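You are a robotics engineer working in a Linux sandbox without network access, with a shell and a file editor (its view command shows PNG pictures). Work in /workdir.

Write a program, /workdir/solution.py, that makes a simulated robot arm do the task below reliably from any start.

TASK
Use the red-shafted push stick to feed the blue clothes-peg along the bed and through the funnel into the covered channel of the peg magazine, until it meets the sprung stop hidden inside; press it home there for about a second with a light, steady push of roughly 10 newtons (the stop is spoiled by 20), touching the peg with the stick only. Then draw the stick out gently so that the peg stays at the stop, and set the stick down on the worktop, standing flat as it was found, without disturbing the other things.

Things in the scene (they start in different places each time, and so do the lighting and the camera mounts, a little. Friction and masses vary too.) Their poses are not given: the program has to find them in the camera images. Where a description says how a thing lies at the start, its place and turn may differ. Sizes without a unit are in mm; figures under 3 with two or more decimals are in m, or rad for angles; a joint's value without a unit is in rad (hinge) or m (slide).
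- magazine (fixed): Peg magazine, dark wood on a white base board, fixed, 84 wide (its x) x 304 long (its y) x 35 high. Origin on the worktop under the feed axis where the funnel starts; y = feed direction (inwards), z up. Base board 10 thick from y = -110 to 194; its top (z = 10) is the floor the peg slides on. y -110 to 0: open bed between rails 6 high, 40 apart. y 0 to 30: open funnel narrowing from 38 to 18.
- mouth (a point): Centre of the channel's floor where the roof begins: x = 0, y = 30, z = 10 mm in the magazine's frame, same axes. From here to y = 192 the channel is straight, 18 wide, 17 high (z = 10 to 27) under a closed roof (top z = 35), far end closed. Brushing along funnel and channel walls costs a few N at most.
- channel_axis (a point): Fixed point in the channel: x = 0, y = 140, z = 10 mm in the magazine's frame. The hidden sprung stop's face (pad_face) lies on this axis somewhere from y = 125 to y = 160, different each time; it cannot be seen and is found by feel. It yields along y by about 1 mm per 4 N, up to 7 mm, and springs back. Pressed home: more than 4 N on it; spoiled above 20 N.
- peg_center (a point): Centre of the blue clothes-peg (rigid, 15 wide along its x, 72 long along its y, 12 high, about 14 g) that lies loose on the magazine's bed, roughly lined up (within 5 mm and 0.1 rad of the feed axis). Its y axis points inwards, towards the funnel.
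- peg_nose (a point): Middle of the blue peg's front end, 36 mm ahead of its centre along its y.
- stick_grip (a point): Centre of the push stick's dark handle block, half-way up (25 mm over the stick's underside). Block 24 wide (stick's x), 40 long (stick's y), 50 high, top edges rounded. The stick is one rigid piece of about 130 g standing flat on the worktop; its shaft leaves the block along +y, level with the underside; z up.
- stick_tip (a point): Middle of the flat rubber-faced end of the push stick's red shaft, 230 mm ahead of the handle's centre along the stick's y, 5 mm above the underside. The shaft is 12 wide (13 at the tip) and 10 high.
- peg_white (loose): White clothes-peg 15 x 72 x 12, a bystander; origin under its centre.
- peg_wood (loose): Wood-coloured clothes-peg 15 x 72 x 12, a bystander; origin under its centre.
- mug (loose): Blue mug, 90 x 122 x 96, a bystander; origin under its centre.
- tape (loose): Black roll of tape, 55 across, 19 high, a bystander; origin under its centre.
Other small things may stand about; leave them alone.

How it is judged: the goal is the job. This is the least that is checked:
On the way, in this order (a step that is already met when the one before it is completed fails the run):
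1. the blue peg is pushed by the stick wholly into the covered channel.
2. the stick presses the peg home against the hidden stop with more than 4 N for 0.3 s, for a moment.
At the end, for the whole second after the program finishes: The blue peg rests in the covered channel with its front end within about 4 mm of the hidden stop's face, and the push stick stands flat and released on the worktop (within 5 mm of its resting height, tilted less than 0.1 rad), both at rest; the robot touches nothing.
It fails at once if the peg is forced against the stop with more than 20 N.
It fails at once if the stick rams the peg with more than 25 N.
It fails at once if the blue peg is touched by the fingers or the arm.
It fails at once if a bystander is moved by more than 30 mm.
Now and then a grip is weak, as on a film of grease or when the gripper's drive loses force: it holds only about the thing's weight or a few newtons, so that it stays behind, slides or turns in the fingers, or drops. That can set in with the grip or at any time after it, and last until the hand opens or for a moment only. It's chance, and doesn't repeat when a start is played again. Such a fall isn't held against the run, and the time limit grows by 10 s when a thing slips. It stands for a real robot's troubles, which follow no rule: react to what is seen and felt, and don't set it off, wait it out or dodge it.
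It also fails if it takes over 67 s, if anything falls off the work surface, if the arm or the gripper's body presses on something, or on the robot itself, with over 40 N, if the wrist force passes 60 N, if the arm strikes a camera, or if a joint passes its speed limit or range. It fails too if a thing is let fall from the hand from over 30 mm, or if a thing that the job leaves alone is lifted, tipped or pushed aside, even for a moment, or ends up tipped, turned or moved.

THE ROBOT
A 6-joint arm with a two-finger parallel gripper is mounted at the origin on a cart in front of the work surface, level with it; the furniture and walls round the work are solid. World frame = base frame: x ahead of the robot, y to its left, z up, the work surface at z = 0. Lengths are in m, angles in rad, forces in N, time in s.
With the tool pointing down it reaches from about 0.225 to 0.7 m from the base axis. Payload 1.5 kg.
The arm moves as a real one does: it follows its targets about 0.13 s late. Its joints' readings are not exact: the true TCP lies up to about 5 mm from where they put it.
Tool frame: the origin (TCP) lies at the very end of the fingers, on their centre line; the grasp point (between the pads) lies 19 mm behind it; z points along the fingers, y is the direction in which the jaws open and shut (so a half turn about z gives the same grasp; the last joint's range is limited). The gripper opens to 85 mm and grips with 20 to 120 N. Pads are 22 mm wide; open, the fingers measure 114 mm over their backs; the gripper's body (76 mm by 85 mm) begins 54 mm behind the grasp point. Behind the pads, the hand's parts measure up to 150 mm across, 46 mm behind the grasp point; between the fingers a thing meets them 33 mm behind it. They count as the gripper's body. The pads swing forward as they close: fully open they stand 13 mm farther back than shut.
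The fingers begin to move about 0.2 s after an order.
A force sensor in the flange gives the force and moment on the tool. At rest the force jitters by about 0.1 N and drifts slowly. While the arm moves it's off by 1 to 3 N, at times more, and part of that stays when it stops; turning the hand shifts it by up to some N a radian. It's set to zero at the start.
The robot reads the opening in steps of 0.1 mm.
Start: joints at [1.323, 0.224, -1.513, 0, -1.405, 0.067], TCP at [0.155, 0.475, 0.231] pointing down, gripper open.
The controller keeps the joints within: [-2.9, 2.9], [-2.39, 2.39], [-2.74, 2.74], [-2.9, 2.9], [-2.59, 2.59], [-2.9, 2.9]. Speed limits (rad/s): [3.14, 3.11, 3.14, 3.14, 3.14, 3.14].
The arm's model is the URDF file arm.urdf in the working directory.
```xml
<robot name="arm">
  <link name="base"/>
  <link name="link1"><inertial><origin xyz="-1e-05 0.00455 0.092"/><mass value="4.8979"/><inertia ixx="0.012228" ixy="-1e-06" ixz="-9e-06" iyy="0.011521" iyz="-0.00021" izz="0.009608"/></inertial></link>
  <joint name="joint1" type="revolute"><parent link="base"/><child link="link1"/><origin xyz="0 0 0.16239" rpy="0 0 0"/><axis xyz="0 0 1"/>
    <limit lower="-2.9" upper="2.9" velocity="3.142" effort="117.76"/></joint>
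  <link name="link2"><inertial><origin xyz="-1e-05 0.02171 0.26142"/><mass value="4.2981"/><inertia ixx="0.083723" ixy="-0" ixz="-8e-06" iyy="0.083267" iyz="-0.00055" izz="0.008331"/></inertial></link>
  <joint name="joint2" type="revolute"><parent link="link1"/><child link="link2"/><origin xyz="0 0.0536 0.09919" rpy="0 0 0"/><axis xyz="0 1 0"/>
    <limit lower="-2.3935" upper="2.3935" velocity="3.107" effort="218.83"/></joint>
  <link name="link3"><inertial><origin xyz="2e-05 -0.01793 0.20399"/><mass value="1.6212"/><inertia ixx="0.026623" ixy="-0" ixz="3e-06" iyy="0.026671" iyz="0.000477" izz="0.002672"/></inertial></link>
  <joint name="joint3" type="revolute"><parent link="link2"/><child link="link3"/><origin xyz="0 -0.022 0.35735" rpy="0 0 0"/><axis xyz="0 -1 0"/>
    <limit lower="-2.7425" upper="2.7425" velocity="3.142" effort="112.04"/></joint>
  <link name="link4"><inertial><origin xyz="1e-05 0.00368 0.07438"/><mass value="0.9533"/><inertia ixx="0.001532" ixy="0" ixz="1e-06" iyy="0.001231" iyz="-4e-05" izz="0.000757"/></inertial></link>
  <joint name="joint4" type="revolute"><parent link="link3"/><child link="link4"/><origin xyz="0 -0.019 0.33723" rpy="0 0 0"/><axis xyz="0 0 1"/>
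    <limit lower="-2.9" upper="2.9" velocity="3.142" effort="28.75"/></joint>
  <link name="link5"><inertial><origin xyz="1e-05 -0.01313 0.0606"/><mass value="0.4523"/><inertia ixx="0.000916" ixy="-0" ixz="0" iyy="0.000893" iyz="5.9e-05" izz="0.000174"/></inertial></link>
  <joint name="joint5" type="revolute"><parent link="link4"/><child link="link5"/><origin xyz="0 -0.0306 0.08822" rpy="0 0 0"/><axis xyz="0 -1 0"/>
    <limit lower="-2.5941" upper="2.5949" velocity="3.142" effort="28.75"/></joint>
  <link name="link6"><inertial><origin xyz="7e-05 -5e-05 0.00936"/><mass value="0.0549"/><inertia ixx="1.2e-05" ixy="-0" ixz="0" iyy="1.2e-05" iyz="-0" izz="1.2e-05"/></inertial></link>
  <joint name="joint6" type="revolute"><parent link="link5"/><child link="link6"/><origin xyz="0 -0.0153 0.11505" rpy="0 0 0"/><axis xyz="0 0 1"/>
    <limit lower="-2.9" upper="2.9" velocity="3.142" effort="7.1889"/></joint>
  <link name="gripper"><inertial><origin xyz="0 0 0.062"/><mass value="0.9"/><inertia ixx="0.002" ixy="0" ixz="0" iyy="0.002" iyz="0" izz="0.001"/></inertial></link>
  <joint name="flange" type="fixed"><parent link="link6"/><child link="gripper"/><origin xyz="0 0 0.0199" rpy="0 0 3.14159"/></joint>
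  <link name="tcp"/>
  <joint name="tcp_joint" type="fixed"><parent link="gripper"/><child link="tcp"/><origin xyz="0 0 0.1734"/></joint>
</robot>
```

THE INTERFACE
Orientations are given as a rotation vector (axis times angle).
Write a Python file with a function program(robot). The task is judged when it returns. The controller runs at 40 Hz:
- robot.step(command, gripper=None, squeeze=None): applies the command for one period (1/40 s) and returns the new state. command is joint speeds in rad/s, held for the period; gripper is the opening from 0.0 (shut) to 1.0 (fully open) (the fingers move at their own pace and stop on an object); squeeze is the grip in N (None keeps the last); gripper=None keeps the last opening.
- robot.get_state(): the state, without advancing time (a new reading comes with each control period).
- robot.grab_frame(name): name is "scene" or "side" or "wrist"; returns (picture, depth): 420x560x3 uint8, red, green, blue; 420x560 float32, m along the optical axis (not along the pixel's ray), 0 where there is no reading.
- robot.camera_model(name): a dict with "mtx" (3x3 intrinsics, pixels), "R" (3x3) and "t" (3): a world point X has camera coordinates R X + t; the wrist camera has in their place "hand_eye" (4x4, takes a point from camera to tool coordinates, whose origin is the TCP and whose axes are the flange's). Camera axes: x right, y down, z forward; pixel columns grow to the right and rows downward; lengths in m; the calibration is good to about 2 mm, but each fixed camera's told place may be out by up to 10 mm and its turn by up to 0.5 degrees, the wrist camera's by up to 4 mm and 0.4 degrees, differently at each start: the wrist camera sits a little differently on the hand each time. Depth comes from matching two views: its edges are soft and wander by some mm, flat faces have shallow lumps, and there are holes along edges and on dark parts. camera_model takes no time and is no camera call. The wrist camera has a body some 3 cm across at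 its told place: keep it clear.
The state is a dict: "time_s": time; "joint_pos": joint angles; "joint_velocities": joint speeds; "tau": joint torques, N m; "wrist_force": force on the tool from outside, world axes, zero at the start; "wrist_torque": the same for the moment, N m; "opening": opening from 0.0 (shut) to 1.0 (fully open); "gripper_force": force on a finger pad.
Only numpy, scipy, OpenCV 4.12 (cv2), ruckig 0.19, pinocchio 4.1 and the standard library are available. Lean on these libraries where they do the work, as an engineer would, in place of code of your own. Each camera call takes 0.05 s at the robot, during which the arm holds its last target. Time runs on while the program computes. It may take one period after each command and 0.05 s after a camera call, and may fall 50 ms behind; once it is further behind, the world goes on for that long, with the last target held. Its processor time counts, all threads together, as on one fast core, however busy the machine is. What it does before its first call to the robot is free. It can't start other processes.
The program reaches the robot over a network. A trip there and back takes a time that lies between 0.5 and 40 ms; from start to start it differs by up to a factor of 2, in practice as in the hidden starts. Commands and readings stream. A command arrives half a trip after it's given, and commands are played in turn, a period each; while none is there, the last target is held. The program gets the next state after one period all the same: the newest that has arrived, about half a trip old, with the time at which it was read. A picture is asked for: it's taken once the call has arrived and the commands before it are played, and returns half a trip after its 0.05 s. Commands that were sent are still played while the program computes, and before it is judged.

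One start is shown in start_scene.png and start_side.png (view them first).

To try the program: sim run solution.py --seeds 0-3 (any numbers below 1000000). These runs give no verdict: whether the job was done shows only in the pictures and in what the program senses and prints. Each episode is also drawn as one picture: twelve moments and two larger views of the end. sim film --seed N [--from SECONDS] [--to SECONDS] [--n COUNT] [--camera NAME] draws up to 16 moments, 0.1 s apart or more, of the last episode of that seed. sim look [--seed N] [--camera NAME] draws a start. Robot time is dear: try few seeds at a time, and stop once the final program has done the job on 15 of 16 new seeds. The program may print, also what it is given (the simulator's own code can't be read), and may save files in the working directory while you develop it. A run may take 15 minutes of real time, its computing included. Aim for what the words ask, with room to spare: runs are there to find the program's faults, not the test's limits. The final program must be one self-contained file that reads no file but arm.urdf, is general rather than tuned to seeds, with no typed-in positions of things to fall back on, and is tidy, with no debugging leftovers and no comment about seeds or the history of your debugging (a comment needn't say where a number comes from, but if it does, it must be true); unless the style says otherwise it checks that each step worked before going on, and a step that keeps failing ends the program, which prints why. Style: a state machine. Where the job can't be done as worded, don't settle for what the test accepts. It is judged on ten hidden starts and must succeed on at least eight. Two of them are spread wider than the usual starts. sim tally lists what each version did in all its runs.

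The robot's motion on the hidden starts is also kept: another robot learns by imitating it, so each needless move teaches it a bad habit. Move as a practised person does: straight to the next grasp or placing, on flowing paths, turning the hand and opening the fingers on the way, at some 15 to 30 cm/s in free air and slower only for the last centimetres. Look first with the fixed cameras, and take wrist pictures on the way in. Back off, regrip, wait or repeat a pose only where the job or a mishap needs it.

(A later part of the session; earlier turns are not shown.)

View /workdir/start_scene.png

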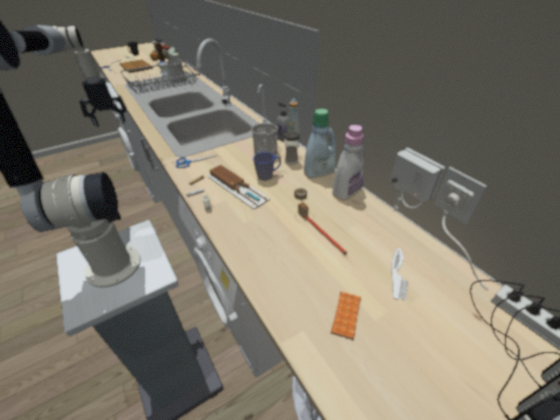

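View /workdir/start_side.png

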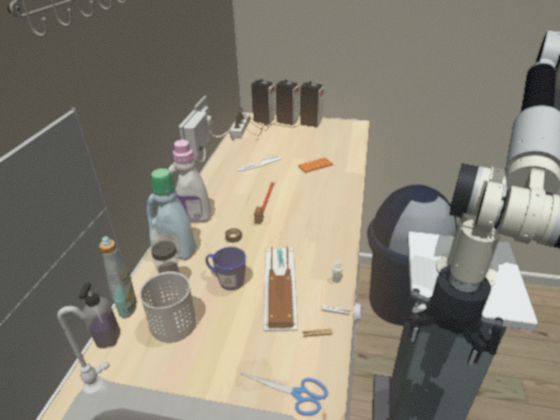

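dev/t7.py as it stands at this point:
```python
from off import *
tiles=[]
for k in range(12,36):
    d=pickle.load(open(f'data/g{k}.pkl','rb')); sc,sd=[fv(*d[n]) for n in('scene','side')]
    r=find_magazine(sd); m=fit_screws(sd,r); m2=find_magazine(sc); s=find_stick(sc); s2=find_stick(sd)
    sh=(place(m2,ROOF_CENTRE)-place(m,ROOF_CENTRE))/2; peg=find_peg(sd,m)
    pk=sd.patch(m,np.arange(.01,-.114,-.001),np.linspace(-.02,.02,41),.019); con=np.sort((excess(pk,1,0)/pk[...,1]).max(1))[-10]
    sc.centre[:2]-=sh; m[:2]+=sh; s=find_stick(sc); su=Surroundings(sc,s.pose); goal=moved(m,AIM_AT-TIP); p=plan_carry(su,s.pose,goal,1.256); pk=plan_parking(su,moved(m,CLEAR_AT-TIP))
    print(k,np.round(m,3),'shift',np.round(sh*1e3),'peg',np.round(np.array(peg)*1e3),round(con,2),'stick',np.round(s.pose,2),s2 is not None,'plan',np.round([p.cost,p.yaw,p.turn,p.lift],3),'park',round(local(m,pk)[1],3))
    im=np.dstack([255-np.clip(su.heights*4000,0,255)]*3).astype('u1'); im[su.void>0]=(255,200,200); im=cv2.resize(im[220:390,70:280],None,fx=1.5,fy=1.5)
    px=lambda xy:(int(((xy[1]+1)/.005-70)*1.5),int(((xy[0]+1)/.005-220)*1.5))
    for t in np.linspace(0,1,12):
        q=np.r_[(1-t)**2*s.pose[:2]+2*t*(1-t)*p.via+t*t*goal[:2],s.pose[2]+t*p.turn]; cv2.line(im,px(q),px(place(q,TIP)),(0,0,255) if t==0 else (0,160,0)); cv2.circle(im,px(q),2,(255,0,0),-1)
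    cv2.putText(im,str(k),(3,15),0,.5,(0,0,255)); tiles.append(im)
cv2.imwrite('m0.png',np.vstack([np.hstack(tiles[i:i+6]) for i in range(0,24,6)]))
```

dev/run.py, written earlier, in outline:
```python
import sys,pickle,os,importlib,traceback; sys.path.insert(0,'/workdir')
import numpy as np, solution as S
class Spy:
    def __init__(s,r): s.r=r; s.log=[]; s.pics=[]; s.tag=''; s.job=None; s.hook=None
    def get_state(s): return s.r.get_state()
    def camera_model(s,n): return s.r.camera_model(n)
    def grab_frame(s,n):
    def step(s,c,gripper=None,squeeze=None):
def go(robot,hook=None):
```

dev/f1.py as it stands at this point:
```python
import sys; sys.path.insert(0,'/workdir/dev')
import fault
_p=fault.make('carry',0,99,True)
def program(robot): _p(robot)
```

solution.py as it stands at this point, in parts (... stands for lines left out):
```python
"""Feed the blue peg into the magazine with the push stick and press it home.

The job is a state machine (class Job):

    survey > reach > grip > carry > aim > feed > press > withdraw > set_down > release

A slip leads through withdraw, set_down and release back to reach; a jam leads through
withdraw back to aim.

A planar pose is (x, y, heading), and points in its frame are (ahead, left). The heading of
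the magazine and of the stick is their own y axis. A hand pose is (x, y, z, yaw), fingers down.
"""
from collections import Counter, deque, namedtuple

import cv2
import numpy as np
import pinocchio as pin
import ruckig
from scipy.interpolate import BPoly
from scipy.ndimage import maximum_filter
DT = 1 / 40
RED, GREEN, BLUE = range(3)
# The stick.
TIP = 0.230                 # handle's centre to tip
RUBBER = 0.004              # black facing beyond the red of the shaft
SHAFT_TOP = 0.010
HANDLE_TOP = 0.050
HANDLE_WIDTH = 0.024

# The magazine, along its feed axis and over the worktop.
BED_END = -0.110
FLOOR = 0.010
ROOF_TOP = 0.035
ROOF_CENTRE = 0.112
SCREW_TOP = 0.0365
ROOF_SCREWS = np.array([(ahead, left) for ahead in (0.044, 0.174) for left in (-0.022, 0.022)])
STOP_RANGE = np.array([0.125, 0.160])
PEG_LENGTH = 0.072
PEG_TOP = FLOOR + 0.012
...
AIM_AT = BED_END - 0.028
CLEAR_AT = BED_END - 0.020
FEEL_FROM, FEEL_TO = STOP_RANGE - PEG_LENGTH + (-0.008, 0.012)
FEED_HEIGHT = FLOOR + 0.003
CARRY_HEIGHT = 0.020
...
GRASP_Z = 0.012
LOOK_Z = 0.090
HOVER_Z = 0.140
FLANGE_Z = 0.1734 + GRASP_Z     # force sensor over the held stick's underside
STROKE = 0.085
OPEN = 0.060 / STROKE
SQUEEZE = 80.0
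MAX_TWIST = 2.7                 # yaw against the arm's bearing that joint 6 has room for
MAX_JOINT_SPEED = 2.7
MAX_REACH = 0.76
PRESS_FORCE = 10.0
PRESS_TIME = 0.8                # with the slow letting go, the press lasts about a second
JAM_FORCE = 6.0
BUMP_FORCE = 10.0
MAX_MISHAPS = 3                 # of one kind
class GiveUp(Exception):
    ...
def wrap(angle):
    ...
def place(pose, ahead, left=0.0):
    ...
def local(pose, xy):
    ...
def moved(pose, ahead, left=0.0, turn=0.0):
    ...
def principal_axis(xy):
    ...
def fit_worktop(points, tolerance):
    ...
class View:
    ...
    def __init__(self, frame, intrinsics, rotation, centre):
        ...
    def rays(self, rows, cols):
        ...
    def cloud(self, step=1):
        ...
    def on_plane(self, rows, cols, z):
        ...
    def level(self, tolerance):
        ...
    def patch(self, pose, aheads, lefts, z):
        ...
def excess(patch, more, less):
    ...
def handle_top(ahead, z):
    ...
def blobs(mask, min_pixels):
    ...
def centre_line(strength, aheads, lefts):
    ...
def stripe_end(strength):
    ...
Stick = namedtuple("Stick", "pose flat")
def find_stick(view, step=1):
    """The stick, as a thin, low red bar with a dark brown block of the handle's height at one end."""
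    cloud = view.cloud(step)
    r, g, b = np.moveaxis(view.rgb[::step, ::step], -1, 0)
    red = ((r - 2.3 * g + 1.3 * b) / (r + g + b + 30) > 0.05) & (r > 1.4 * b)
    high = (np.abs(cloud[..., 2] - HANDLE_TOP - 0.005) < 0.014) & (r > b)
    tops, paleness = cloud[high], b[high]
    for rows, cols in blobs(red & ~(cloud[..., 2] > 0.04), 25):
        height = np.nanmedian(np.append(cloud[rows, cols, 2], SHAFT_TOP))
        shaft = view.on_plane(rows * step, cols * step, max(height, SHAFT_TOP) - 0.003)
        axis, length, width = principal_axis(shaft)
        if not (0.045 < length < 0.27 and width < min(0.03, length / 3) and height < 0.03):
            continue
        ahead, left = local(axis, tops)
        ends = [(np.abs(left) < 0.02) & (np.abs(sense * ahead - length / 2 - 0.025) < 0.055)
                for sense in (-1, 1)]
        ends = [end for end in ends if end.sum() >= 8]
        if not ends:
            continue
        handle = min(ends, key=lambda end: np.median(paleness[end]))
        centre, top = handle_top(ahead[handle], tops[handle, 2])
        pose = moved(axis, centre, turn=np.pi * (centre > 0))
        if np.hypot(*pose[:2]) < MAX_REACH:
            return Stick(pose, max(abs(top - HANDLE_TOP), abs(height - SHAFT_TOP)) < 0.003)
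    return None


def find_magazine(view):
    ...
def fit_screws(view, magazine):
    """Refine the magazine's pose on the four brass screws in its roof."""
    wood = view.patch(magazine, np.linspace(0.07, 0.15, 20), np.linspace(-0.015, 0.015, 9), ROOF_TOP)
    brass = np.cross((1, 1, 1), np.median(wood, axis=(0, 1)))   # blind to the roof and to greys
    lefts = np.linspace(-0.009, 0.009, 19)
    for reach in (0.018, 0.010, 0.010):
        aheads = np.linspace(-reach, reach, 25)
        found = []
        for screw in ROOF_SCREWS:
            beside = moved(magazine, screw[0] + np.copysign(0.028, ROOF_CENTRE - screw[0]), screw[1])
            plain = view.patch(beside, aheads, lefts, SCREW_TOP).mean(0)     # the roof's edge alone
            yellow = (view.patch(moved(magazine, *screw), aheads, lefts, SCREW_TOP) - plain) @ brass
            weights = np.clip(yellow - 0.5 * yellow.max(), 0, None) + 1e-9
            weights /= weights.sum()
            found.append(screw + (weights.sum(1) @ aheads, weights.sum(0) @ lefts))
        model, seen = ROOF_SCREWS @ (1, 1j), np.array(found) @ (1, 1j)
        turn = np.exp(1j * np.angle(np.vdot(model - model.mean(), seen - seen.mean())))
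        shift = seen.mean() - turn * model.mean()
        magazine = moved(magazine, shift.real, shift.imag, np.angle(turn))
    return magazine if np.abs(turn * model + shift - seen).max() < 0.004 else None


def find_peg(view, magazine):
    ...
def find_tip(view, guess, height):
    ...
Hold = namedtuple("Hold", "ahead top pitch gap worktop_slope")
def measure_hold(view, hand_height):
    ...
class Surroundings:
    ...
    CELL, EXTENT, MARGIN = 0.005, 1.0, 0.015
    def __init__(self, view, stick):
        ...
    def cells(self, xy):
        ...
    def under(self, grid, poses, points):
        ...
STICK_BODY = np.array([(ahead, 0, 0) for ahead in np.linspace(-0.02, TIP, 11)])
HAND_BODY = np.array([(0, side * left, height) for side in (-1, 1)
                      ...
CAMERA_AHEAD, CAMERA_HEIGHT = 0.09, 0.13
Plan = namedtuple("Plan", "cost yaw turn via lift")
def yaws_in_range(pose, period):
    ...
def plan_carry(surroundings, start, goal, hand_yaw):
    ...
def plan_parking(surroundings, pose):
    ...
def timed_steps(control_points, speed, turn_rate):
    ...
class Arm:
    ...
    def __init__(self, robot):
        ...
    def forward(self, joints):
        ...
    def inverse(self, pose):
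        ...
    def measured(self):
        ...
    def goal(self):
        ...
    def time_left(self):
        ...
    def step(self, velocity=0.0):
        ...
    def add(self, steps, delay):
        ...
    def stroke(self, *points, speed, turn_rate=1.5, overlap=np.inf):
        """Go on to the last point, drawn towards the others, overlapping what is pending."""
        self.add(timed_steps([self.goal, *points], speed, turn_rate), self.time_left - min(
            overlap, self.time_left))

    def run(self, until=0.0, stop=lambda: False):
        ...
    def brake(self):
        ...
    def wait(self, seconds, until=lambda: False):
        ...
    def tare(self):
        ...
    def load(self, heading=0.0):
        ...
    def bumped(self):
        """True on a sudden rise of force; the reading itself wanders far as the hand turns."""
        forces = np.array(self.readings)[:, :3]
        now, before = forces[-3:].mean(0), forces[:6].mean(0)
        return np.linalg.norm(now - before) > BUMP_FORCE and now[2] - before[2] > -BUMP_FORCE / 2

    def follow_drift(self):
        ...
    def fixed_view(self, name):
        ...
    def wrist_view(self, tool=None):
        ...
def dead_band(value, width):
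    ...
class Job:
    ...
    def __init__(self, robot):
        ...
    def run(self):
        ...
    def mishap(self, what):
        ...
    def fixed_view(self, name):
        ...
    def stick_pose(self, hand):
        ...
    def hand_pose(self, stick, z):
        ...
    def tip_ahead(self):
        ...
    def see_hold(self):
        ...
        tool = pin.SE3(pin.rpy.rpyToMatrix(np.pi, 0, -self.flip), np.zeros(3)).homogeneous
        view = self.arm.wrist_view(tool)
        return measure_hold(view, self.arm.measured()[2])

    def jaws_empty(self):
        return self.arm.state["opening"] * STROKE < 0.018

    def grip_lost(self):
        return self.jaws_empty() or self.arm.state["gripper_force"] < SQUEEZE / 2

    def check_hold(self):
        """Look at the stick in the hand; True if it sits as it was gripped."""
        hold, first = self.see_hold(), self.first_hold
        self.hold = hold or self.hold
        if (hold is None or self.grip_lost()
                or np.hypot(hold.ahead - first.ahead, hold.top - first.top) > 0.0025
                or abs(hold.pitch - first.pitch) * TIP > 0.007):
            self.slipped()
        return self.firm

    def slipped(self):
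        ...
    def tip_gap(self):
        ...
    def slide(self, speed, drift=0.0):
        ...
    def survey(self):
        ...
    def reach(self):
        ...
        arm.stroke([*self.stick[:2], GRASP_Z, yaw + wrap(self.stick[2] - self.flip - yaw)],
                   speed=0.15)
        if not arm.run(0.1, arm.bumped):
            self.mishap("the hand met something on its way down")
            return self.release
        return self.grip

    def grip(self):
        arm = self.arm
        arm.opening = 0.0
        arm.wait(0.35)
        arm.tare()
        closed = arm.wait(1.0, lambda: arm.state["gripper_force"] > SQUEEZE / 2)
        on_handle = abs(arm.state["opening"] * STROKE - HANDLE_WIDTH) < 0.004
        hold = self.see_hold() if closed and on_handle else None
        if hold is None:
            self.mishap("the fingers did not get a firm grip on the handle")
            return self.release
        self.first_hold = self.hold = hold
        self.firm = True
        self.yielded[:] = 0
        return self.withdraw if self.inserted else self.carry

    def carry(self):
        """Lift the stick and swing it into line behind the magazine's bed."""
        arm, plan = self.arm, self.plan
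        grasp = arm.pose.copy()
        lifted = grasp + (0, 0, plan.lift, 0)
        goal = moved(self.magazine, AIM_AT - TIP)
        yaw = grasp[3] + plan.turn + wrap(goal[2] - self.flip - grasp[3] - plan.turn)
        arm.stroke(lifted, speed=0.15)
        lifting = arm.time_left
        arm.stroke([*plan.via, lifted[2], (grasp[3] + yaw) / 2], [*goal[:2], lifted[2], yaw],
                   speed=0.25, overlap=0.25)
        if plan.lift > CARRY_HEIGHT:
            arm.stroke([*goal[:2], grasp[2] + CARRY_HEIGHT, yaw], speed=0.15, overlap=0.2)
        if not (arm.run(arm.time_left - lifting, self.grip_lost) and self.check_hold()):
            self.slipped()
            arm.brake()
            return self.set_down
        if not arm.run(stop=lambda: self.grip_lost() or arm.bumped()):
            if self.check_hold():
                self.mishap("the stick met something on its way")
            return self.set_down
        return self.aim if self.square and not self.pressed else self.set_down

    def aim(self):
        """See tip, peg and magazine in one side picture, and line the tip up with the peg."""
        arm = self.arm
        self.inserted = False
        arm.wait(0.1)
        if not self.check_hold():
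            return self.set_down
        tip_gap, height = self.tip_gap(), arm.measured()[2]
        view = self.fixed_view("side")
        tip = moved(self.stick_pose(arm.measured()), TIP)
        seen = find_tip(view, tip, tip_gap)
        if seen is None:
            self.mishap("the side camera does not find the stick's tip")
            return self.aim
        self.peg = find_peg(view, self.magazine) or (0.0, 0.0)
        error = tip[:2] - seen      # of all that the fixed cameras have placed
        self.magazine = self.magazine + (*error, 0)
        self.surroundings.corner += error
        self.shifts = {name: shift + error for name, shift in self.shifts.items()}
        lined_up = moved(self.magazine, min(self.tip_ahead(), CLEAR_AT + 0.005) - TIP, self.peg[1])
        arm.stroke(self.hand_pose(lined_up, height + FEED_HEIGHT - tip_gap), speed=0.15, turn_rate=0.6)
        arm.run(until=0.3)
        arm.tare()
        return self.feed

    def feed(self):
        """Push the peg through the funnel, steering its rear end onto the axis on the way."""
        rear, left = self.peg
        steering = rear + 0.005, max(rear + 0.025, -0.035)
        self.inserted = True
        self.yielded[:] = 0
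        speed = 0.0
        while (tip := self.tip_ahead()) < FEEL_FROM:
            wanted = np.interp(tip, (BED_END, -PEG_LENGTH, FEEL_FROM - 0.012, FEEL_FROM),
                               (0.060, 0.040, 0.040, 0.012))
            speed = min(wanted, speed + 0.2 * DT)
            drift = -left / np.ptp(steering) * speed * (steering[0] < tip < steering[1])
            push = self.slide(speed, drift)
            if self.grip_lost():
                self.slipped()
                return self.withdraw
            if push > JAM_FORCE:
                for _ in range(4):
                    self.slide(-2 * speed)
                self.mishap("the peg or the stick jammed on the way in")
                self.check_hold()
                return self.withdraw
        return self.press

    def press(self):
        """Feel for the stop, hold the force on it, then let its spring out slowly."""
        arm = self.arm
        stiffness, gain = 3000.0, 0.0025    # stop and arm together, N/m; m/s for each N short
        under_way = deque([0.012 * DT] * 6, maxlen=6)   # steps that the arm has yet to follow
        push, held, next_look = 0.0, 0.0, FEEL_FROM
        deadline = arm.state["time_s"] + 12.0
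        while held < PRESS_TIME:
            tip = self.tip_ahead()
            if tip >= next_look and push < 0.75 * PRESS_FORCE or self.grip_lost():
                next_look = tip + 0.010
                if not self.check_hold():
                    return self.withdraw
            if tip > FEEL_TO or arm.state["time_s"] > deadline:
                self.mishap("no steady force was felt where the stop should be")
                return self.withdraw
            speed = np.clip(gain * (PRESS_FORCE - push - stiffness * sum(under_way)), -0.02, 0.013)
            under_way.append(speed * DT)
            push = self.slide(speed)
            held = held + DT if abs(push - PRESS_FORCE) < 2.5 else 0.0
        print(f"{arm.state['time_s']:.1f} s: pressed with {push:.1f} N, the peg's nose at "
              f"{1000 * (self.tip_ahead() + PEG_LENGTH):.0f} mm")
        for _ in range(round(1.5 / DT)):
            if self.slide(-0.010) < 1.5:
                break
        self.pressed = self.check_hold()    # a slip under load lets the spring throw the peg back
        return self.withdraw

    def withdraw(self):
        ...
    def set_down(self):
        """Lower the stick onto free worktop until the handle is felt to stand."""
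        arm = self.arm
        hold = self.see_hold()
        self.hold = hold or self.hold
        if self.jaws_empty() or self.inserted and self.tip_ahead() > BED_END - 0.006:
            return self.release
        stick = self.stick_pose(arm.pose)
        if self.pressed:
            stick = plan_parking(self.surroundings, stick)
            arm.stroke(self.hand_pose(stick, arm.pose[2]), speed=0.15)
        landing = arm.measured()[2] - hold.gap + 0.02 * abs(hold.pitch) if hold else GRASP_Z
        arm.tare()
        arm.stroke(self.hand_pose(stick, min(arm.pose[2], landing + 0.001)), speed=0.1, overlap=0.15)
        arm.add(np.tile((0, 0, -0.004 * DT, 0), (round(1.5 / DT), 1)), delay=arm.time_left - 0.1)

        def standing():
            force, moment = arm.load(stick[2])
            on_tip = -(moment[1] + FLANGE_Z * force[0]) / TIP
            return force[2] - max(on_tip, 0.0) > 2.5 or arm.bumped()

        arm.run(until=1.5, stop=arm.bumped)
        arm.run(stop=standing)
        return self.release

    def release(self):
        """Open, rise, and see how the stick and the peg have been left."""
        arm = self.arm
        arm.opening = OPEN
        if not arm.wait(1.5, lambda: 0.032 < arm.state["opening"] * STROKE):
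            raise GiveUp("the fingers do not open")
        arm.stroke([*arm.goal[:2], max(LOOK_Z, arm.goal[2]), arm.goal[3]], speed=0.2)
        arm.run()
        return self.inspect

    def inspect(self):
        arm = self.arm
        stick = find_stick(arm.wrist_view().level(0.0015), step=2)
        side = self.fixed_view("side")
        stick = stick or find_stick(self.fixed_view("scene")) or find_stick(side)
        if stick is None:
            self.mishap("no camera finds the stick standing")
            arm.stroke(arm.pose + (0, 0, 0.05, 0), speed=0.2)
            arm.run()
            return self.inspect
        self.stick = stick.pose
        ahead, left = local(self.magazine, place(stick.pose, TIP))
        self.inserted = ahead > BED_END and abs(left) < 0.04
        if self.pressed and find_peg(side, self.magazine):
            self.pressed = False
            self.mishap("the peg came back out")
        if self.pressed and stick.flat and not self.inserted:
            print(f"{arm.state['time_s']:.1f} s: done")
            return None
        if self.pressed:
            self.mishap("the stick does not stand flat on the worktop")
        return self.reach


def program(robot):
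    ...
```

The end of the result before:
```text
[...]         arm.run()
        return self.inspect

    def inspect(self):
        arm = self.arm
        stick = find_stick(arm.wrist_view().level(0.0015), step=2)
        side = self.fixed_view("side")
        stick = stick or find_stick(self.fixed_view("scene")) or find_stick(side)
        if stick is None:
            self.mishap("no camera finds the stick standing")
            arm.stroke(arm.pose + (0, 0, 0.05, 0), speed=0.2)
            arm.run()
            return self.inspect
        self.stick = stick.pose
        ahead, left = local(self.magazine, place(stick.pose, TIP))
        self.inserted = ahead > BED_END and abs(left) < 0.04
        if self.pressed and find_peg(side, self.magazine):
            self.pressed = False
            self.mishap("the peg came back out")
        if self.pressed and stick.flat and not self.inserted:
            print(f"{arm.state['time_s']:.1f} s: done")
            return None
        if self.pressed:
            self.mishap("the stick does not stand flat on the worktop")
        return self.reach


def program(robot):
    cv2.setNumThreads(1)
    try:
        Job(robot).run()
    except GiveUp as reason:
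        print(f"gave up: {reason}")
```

```bash
cd /workdir; python - <<'E'
s=open('solution.py').read()
def rep(a,b):
    global s
    assert s.count(a)==1,a
    s=s.replace(a,b)
def between(a,b): 
    i=s.index(a); return s[i:s.index(b,i)]
rep("The stick, as a thin, low red bar with a dark brown block of the handle's height at one end.","The stick: a thin, low red bar with a brown block of the handle's height at one end.")
rep('''    wood = view.patch(magazine, np.linspace(0.07, 0.15, 20), np.linspace(-0.015, 0.015, 9), ROOF_TOP)
    brass = np.cross((1, 1, 1), np.median(wood, axis=(0, 1)))   # blind to the roof and to greys
    lefts = np.linspace(-0.009, 0.009, 19)
''','''    lefts = np.linspace(-0.009, 0.009, 19)
    wood = view.patch(magazine, np.linspace(0.07, 0.15, 20), lefts, ROOF_TOP)
    brass = np.cross((1, 1, 1), np.median(wood, axis=(0, 1)))   # blind to the roof and to greys
''')
rep(between("            beside = moved(magazine, screw[0]","            weights = np.clip(yellow"),'''            centre, inwards = moved(magazine, *screw), np.copysign(0.028, ROOF_CENTRE - screw[0])
            bare_roof = view.patch(centre, aheads + inwards, lefts, SCREW_TOP).mean(0)
            yellow = (view.patch(centre, aheads, lefts, SCREW_TOP) - bare_roof) @ brass
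''')
rep('''        self.add(timed_steps([self.goal, *points], speed, turn_rate), self.time_left - min(
            overlap, self.time_left))''','''        steps = timed_steps([self.goal, *points], speed, turn_rate)
        self.add(steps, delay=max(self.time_left - overlap, 0.0))''')
rep('''        """True on a sudden rise of force; the reading itself wanders far as the hand turns."""
''','''        """True on a sudden change of force, unless it is a load coming off the worktop.

        The reading itself is no guide, as it wanders far while the hand turns.
        """
''')
rep('''    def grip(self):
''','''    def grip(self):
        """Close on the handle and note how it sits in the hand."""
''')
rep("closed = arm.wait(1.0,","closed = arm.wait(0.5,")
rep(between("        if not (arm.run(arm.time_left - lifting","        return self.aim if self.square"),'''        if not (arm.run(arm.time_left - lifting, self.feel_slip) and self.check_hold()):
            arm.brake()
            return self.set_down
        if not arm.run(stop=lambda: self.feel_slip() or arm.bumped()):
            if self.firm:
                self.mishap("the stick met something on its way")
            return self.set_down
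''')
rep(between("    def grip_lost","    def check_hold"),'''    def feel_slip(self):
        """True if the fingers have lost the handle or their force on it."""
        if self.jaws_empty() or self.arm.state["gripper_force"] < SQUEEZE / 2:
            self.slipped()
        return not self.firm

''')
rep("hold is None or self.grip_lost()","hold is None or self.feel_slip()")
rep('''            if self.grip_lost():
                self.slipped()
                return self.withdraw''','''            if self.feel_slip():
                return self.withdraw''')
rep("PRESS_FORCE or self.grip_lost():","PRESS_FORCE or self.feel_slip():")
rep("        arm.stroke(self.hand_pose(lined_up, height + FEED_HEIGHT - tip_gap), speed=0.15, turn_rate=0.6)\n","        arm.stroke(self.hand_pose(lined_up, height + FEED_HEIGHT - tip_gap), speed=0.15)\n")
rep('''        arm.stroke(self.hand_pose(stick, min(arm.pose[2], landing + 0.001)), speed=0.1, overlap=0.15)
        arm.add(np.tile((0, 0, -0.004 * DT, 0), (round(1.5 / DT), 1)), delay=arm.time_left - 0.1)
''','''        nearly_down = self.hand_pose(stick, min(arm.pose[2], landing + 0.001))
        arm.stroke(nearly_down, speed=0.1, overlap=0.15)
        creep = np.tile((0, 0, -0.004 * DT, 0), (round(1.5 / DT), 1))
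        arm.add(creep, delay=arm.time_left - 0.1)
''')
rep("arm.run(until=1.5, stop=arm.bumped)","arm.run(until=len(creep) * DT, stop=arm.bumped)")
rep('''"""Open, rise, and see how the stick and the peg have been left."""''','''"""Open the fingers and rise clear of the handle."""''')
rep('''    def inspect(self):
''','''    def inspect(self):
        """See how stick and peg have been left, and finish or take the stick again."""
''')
rep('''    survey > reach > grip > carry > aim > feed > press > withdraw > set_down > release

A slip leads through withdraw, set_down and release back to reach; a jam leads through
withdraw back to aim.''','''    survey > reach > grip > carry > aim > feed > press > withdraw > set_down > release > inspect

After a slip the stick is drawn out, set down and taken again from reach; after a jam it is
drawn out and aimed again. A mishap that keeps coming back ends the program.''')
rep('''# The magazine, along its feed axis and over the worktop.''','''# The magazine in its own frame, and the peg.''')
open('solution.py','w').write(s)
E
awk 'length>100{print FILENAME": "FNR}' solution.py; grep -n grip_lost solution.py; python dev/t7.py | cut -c1-150 | head -4
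cat > dev/hi.py <<'E'
import sys; sys.path.insert(0,'/workdir/dev')
import run
S=run.S; pc=S.plan_carry; pp=S.plan_parking
S.plan_carry=lambda *a: pc(*a)._replace(lift=0.05)
S.plan_parking=lambda su,p: S.moved(pp(su,p),0,-0.06)
def program(robot): run.go(robot)
E
sim run dev/hi.py --seeds 11
```

```text
12 [0.477 0.143 1.481] shift [-7. -8.] peg [-95.  -4.] 0.39 stick [ 0.48 -0.26  4.75] True plan [ 4.074  1.606 -3.267  0.02 ] park 0.0
13 [0.583 0.069 1.614] shift [-2.  5.] peg [-94.  -5.] 0.57 stick [ 0.5  -0.25  4.52] True plan [ 4.256  1.375 -2.903  0.02 ] park -0.0
14 [0.54  0.036 1.374] shift [-1. -6.] peg [-95.  -1.] 0.62 stick [ 0.64 -0.2   4.32] True plan [ 4.703  1.183 -2.95   0.02 ] park 0.0
15 [ 0.418 -0.017  1.729] shift [ -3. -11.] peg [-92.  -4.] 0.48 stick [ 0.43 -0.3   5.89] True plan [ 3.781 -0.398  2.127  0.02 ] park -0.0
seed 11: ran (25.54 s, 0.07 s of it while the program computed)
  peaks (forces smoothed over 0.04 s; joint_speed as a share of its limit): {'wrist_N': 10.79, 'joint_speed': 0.32}
  printed:
    grip [ 3.1   1.58 -0.21  0.5  -0.46  0.05] flip 0 hold [  2.   38.4 -22.9  -0.   -1.5]
    aim: mag moved [2. 2. 0.] peg [-92.   -3.9] gaps 20.6
    17.9 s: pressed with 9.7 N, the peg's nose at 163 mm
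    yielded [-0.3  0. ] hold [  1.9  38.4 -23.2  14.1   2.6]
    24.2 s: done
    survey@0.0 reach@0.1 grip@5.1 carry@5.7 aim@7.9 feed@8.2 press@12.8 withdraw@18.7 set_down@20.9 release@22.9 inspect@24.1
    log 468_-03
seed 11 drawn, picture: /workdir/pics/film_63_11.png
1 run
```

```bash
cd /workdir; sim run solution.py --seeds 2000-2007 | grep -v printed
```

```text
seed 2000: ran (22.44 s, 0.07 s of it while the program computed)
  peaks (forces smoothed over 0.04 s; joint_speed as a share of its limit): {'wrist_N': 11.06, 'joint_speed': 0.23}
    15.6 s: pressed with 9.7 N, the peg's nose at 141 mm
    21.1 s: done
seed 2001: ran (22.1 s, 0.08 s of it while the program computed)
  peaks (forces smoothed over 0.04 s; joint_speed as a share of its limit): {'wrist_N': 9.86, 'joint_speed': 0.22}
    15.2 s: pressed with 9.3 N, the peg's nose at 143 mm
    20.8 s: done
seed 2002: ran (27.0 s, 0.07 s of it while the program computed)
  peaks (forces smoothed over 0.04 s; joint_speed as a share of its limit): {'wrist_N': 13.58, 'joint_speed': 0.43}
    4.9 s: the stick slipped in the fingers
    20.4 s: pressed with 9.9 N, the peg's nose at 138 mm
    25.7 s: done
seed 2003: ran (27.31 s, 0.08 s of it while the program computed)
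  peaks (forces smoothed over 0.04 s; joint_speed as a share of its limit): {'wrist_N': 10.74, 'joint_speed': 0.47}
    5.4 s: the stick slipped in the fingers
    20.7 s: pressed with 9.5 N, the peg's nose at 135 mm
    26.0 s: done
seed 2004: ran (22.03 s, 0.07 s of it while the program computed)
  peaks (forces smoothed over 0.04 s; joint_speed as a share of its limit): {'wrist_N': 9.84, 'joint_speed': 0.44}
    15.3 s: pressed with 9.9 N, the peg's nose at 134 mm
    20.7 s: done
seed 2005: ran (23.21 s, 0.07 s of it while the program computed)
  peaks (forces smoothed over 0.04 s; joint_speed as a share of its limit): {'wrist_N': 9.9, 'joint_speed': 0.34}
    16.3 s: pressed with 9.6 N, the peg's nose at 151 mm
    21.9 s: done
seed 2006: ran (24.56 s, 0.06 s of it while the program computed)
  peaks (forces smoothed over 0.04 s; joint_speed as a share of its limit): {'wrist_N': 13.1, 'joint_speed': 0.43}
    17.6 s: pressed with 10.1 N, the peg's nose at 163 mm
    23.2 s: done
seed 2007: ran (23.8 s, 0.07 s of it while the program computed)
  peaks (forces smoothed over 0.04 s; joint_speed as a share of its limit): {'wrist_N': 9.69, 'joint_speed': 0.25}
    16.9 s: pressed with 9.6 N, the peg's nose at 151 mm
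    22.5 s: done
seed 2000 drawn, picture: /workdir/pics/film_71_2000.png
seed 2001 drawn, picture: /workdir/pics/film_71_2001.png
seed 2002 drawn, picture: /workdir/pics/film_71_2002.png
seed 2003 drawn, picture: /workdir/pics/film_71_2003.png
seed 2004 drawn, picture: /workdir/pics/film_71_2004.png
seed 2005 drawn, picture: /workdir/pics/film_71_2005.png
seed 2006 drawn, picture: /workdir/pics/film_71_2006.png
seed 2007 drawn, picture: /workdir/pics/film_71_2007.png
8 run
```

```bash
cd /workdir; sim film --seed 2002 --from 4.5 --to 6.0 --n 8 --camera wrist; sim film --seed 2003 --from 4.9 --to 6.4 --n 8 --camera wrist; python -c "
import cv2,numpy as np,glob
a=[cv2.imread(sorted(glob.glob(f'pics/part_*_{s}.png'))[-1]) for s in (2002,2003)]; cv2.imwrite('m0.png',np.vstack(a))"; sim run dev/run.py --seeds 2002,2003 | grep -v drawn
```

View /workdir/m0.png

```text
picture: /workdir/pics/part_1_2002.png
picture: /workdir/pics/part_2_2003.png
seed 2002: ran (21.7 s, 0.07 s of it while the program computed)
  peaks (forces smoothed over 0.04 s; joint_speed as a share of its limit): {'wrist_N': 11.75, 'joint_speed': 0.43}
  printed:
    grip [ 4.11  1.32 -3.04  0.46 -0.21  0.02] flip 3 hold [-4.  38.9 23.9 -0.1  0.2]
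    aim: mag moved [ 7.  -5.9  0. ] peg [-94.   -0.8] gaps 20.3
    15.1 s: pressed with 9.9 N, the peg's nose at 134 mm
    yielded [0.3 0. ] hold [-4.4 38.9 30.8 13.7  3.5]
    20.4 s: done
    survey@0.0 reach@0.1 grip@4.2 carry@4.8 aim@7.7 feed@8.1 press@12.7 withdraw@16.0 set_down@17.7 release@19.1 inspect@20.3
    log 478_115
seed 2003: ran (22.37 s, 0.07 s of it while the program computed)
  peaks (forces smoothed over 0.04 s; joint_speed as a share of its limit): {'wrist_N': 10.08, 'joint_speed': 0.48}
  printed:
    grip [ 4.04  1.49 -2.84  0.52 -0.28  0.02] flip 3 hold [-3.1 35.9 21.5 -0.  -0.6]
    aim: mag moved [11.  -6.6  0. ] peg [-89.    3.1] gaps 21.1
    15.7 s: pressed with 9.8 N, the peg's nose at 137 mm
    yielded [0.5 0. ] hold [-3.2 35.9 22.2 14.5 -1.1]
    21.1 s: done
    survey@0.0 reach@0.1 grip@4.6 carry@5.2 aim@8.0 feed@8.3 press@13.0 withdraw@16.6 set_down@18.4 release@19.8 inspect@20.9
    log 488_104
2 run
```

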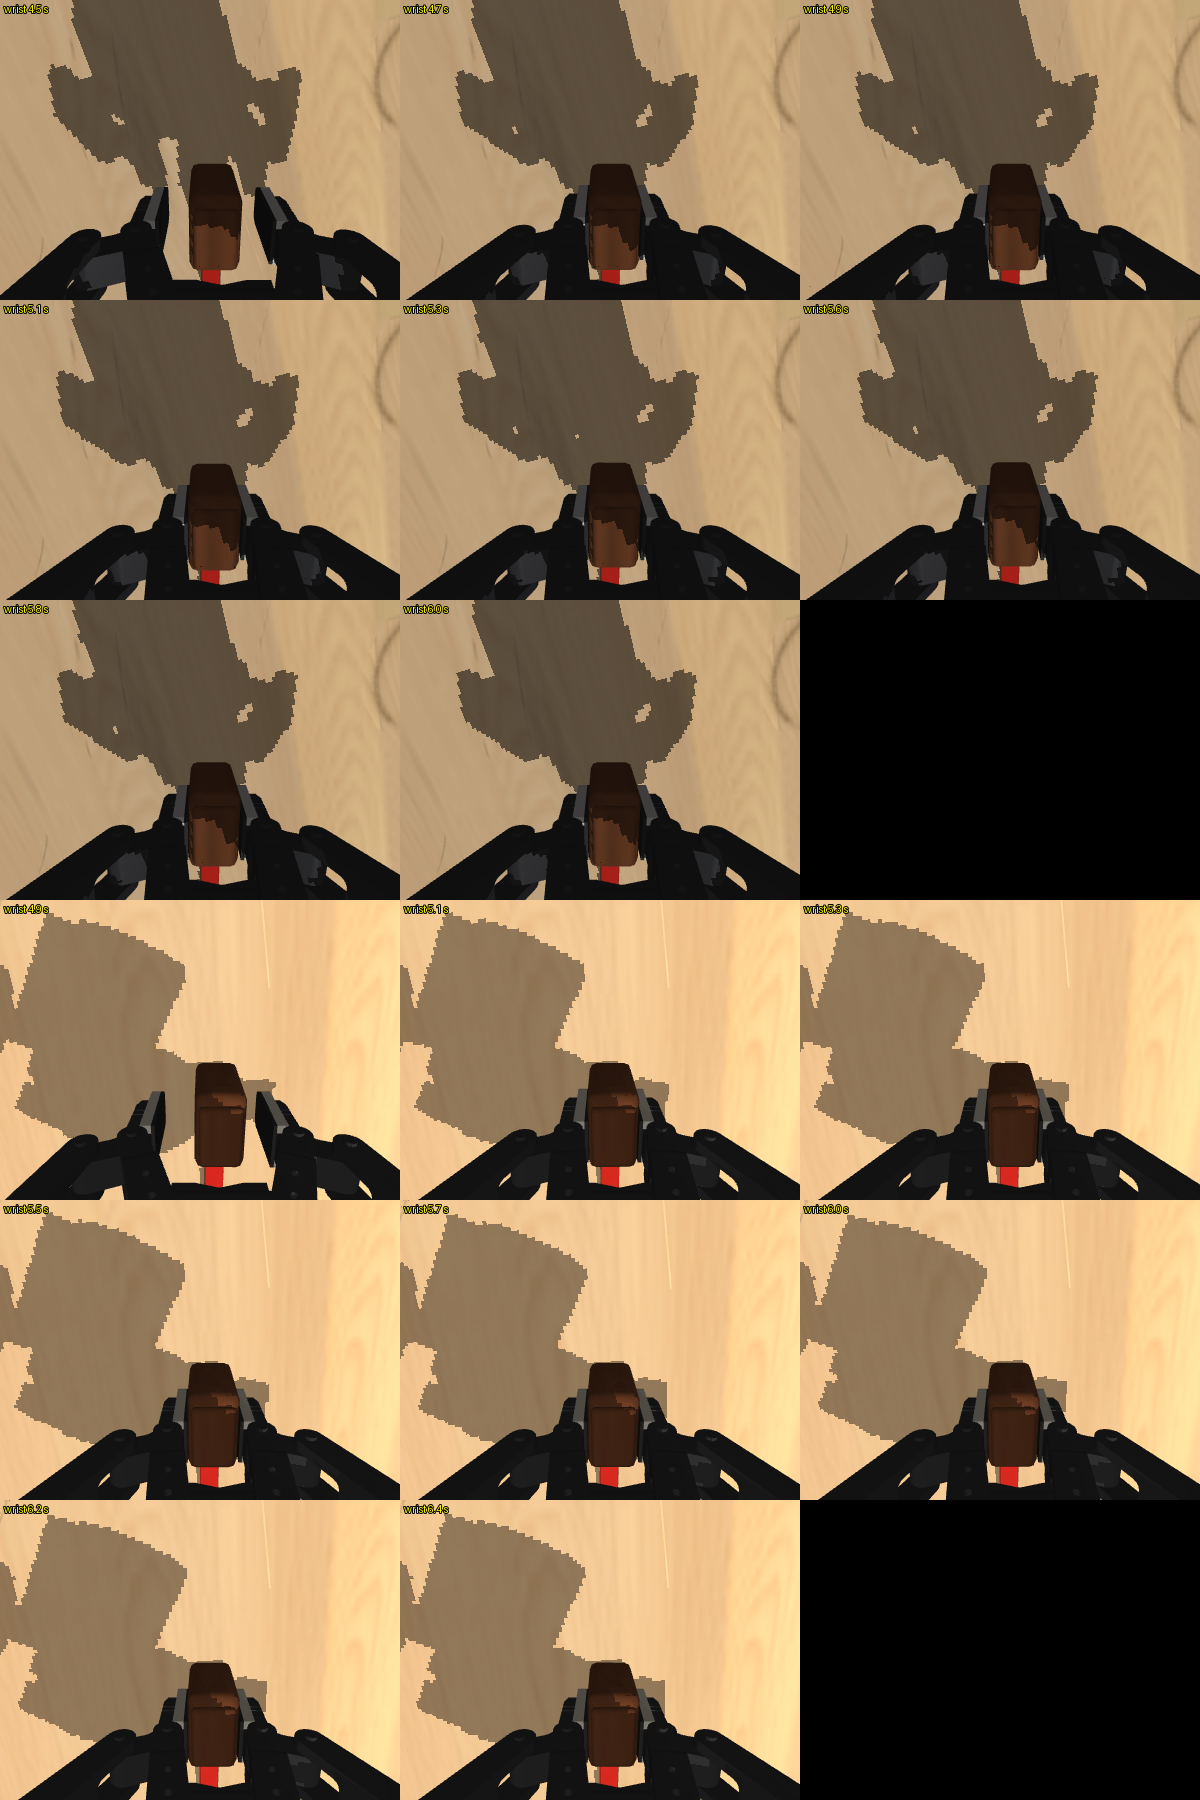

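```bash
cd /workdir; sim run solution.py --seeds 2008-2015 | grep -v -e printed -e drawn; python -c "
import cv2,numpy as np,glob
ims=[]
for s in range(2000,2016):
    f=sorted(glob.glob(f'pics/film_*_{s}.png'),key=lambda p:int(p.split('_')[1]))[0]; im=cv2.imread(f)[675:,600:][40:400,60:480].copy(); cv2.putText(im,str(s),(5,20),0,.7,(0,255,255),2); ims.append(im)
cv2.imwrite('m0.png',np.vstack([np.hstack(ims[i:i+4]) for i in range(0,16,4)]))"; sim tally | tail -25
```

View /workdir/m0.png

```text
seed 2008: ran (24.41 s, 0.07 s of it while the program computed)
  peaks (forces smoothed over 0.04 s; joint_speed as a share of its limit): {'wrist_N': 13.09, 'joint_speed': 0.48}
    17.5 s: pressed with 9.9 N, the peg's nose at 157 mm
    23.1 s: done
seed 2009: ran (21.2 s, 0.08 s of it while the program computed)
  peaks (forces smoothed over 0.04 s; joint_speed as a share of its limit): {'wrist_N': 14.25, 'joint_speed': 0.47}
    14.6 s: pressed with 9.7 N, the peg's nose at 136 mm
    19.9 s: done
seed 2010: ran (27.96 s, 0.07 s of it while the program computed)
  peaks (forces smoothed over 0.04 s; joint_speed as a share of its limit): {'wrist_N': 12.67, 'joint_speed': 0.43}
    4.8 s: the stick slipped in the fingers
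    21.1 s: pressed with 9.6 N, the peg's nose at 150 mm
    26.6 s: done
seed 2011: ran (27.62 s, 0.07 s of it while the program computed)
  peaks (forces smoothed over 0.04 s; joint_speed as a share of its limit): {'wrist_N': 9.48, 'joint_speed': 0.4}
    5.8 s: the stick slipped in the fingers
    20.9 s: pressed with 9.5 N, the peg's nose at 143 mm
    26.3 s: done
seed 2012: ran (24.12 s, 0.09 s of it while the program computed)
  peaks (forces smoothed over 0.04 s; joint_speed as a share of its limit): {'wrist_N': 9.85, 'joint_speed': 0.45}
    17.0 s: pressed with 9.7 N, the peg's nose at 158 mm
    22.8 s: done
seed 2013: ran (23.77 s, 0.07 s of it while the program computed)
  peaks (forces smoothed over 0.04 s; joint_speed as a share of its limit): {'wrist_N': 9.68, 'joint_speed': 0.44}
    16.8 s: pressed with 9.3 N, the peg's nose at 152 mm
    22.5 s: done
seed 2014: ran (24.56 s, 0.06 s of it while the program computed)
  peaks (forces smoothed over 0.04 s; joint_speed as a share of its limit): {'wrist_N': 10.37, 'joint_speed': 0.46}
    17.5 s: pressed with 9.8 N, the peg's nose at 164 mm
    23.2 s: done
seed 2015: ran (21.95 s, 0.07 s of it while the program computed)
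  peaks (forces smoothed over 0.04 s; joint_speed as a share of its limit): {'wrist_N': 11.22, 'joint_speed': 0.37}
    15.1 s: pressed with 9.7 N, the peg's nose at 136 mm
    20.6 s: done
8 run
versions 1-3: 40 runs
version 4, dev/run.py: 12 runs, on seeds 1-2,4-10; peak wrist force 12 N, highest fall 0 mm, largest shift of a thing to be left alone 0 mm
version 5, dev/f1.py: 1 runs, on seeds 2; peak wrist force 12 N, highest fall 0 mm, largest shift of a thing to be left alone 0 mm
version 6, dev/f2.py: 1 runs, on seeds 4; peak wrist force 11 N, highest fall 8 mm, largest shift of a thing to be left alone 0 mm
version 7, dev/f3.py: 1 runs, on seeds 8; peak wrist force 14 N, highest fall 1 mm, largest shift of a thing to be left alone 0 mm
version 8, dev/f4.py: 1 runs, on seeds 5; peak wrist force 14 N, highest fall 0 mm, largest shift of a thing to be left alone 0 mm
version 9, dev/f5.py: 2 runs, on seeds 10; peak wrist force 12 N, highest fall 1 mm, largest shift of a thing to be left alone 0 mm
version 10, dev/f6.py: 2 runs, on seeds 0; peak wrist force 14 N, highest fall 2 mm, largest shift of a thing to be left alone 0 mm
version 11, dev/f7.py: 1 runs, on seeds 6; peak wrist force 14 N, highest fall 4 mm, largest shift of a thing to be left alone 0 mm
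version 12, dev/peek.py: 1 runs, on seeds 10; peak wrist force 11 N, highest fall 0 mm, largest shift of a thing to be left alone 0 mm
version 13, dev/hi.py: 1 runs, on seeds 11; peak wrist force 11 N, highest fall 0 mm, largest shift of a thing to be left alone 0 mm
version 14, solution.py as it stands: 16 runs, on seeds 2000-2015; peak wrist force 14 N, highest fall 0 mm, largest shift of a thing to be left alone 0 mm
version 15, dev/run.py: 2 runs, on seeds 2002-2003; peak wrist force 12 N, highest fall 0 mm, largest shift of a thing to be left alone 0 mm
```

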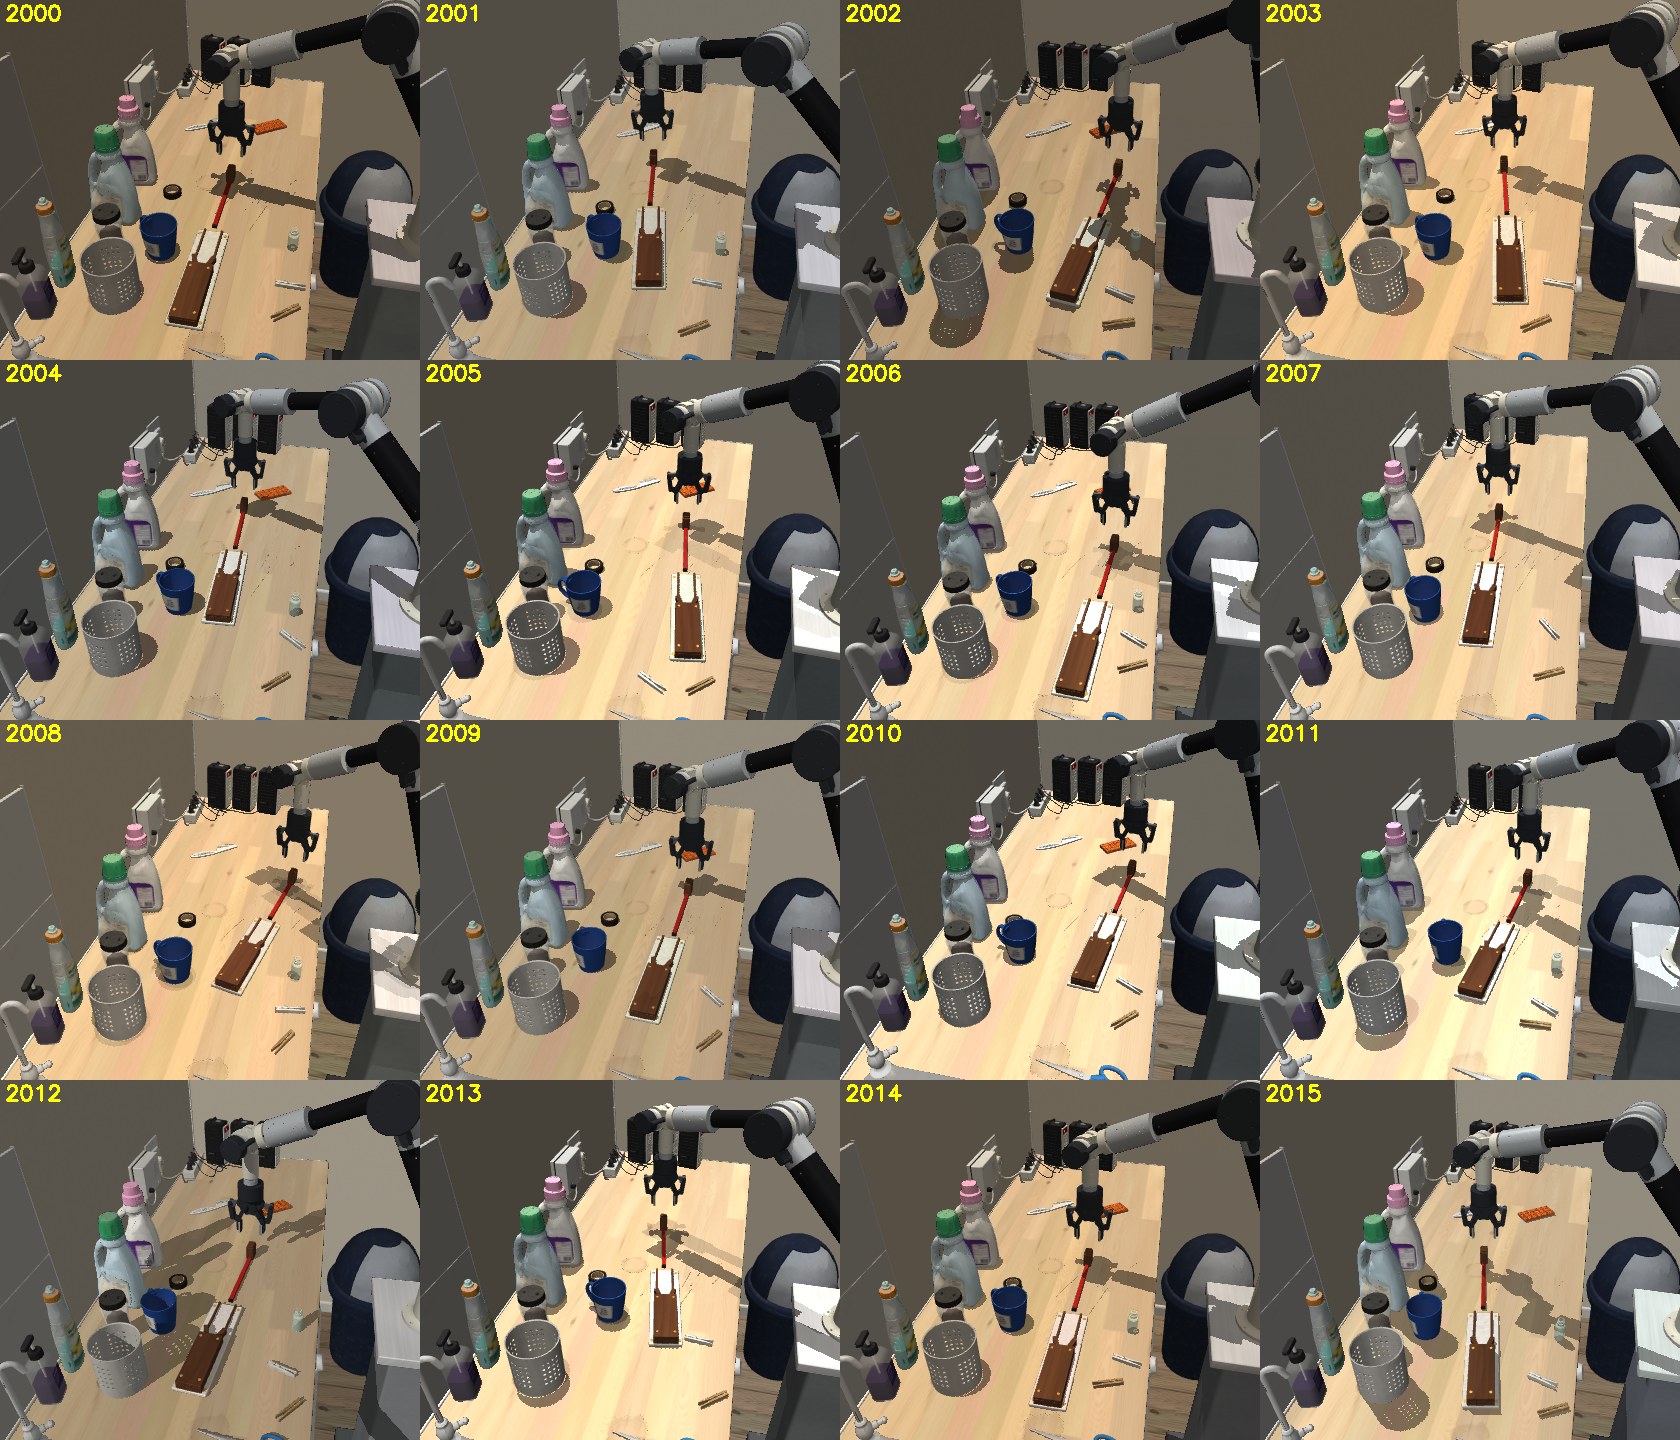

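```bash
cd /workdir; rm -rf dev data __pycache__ m0.png m1.png peek.png r0mag1.png r0mag2.png r1mag1.png r1mag2.png; ls; sim tally | grep 'as it stands'
```

```text
arm.urdf
pics
solution.py
start_scene.png
start_side.png
version 14, solution.py as it stands: 16 runs, on seeds 2000-2015; peak wrist force 14 N, highest fall 0 mm, largest shift of a thing to be left alone 0 mm
```

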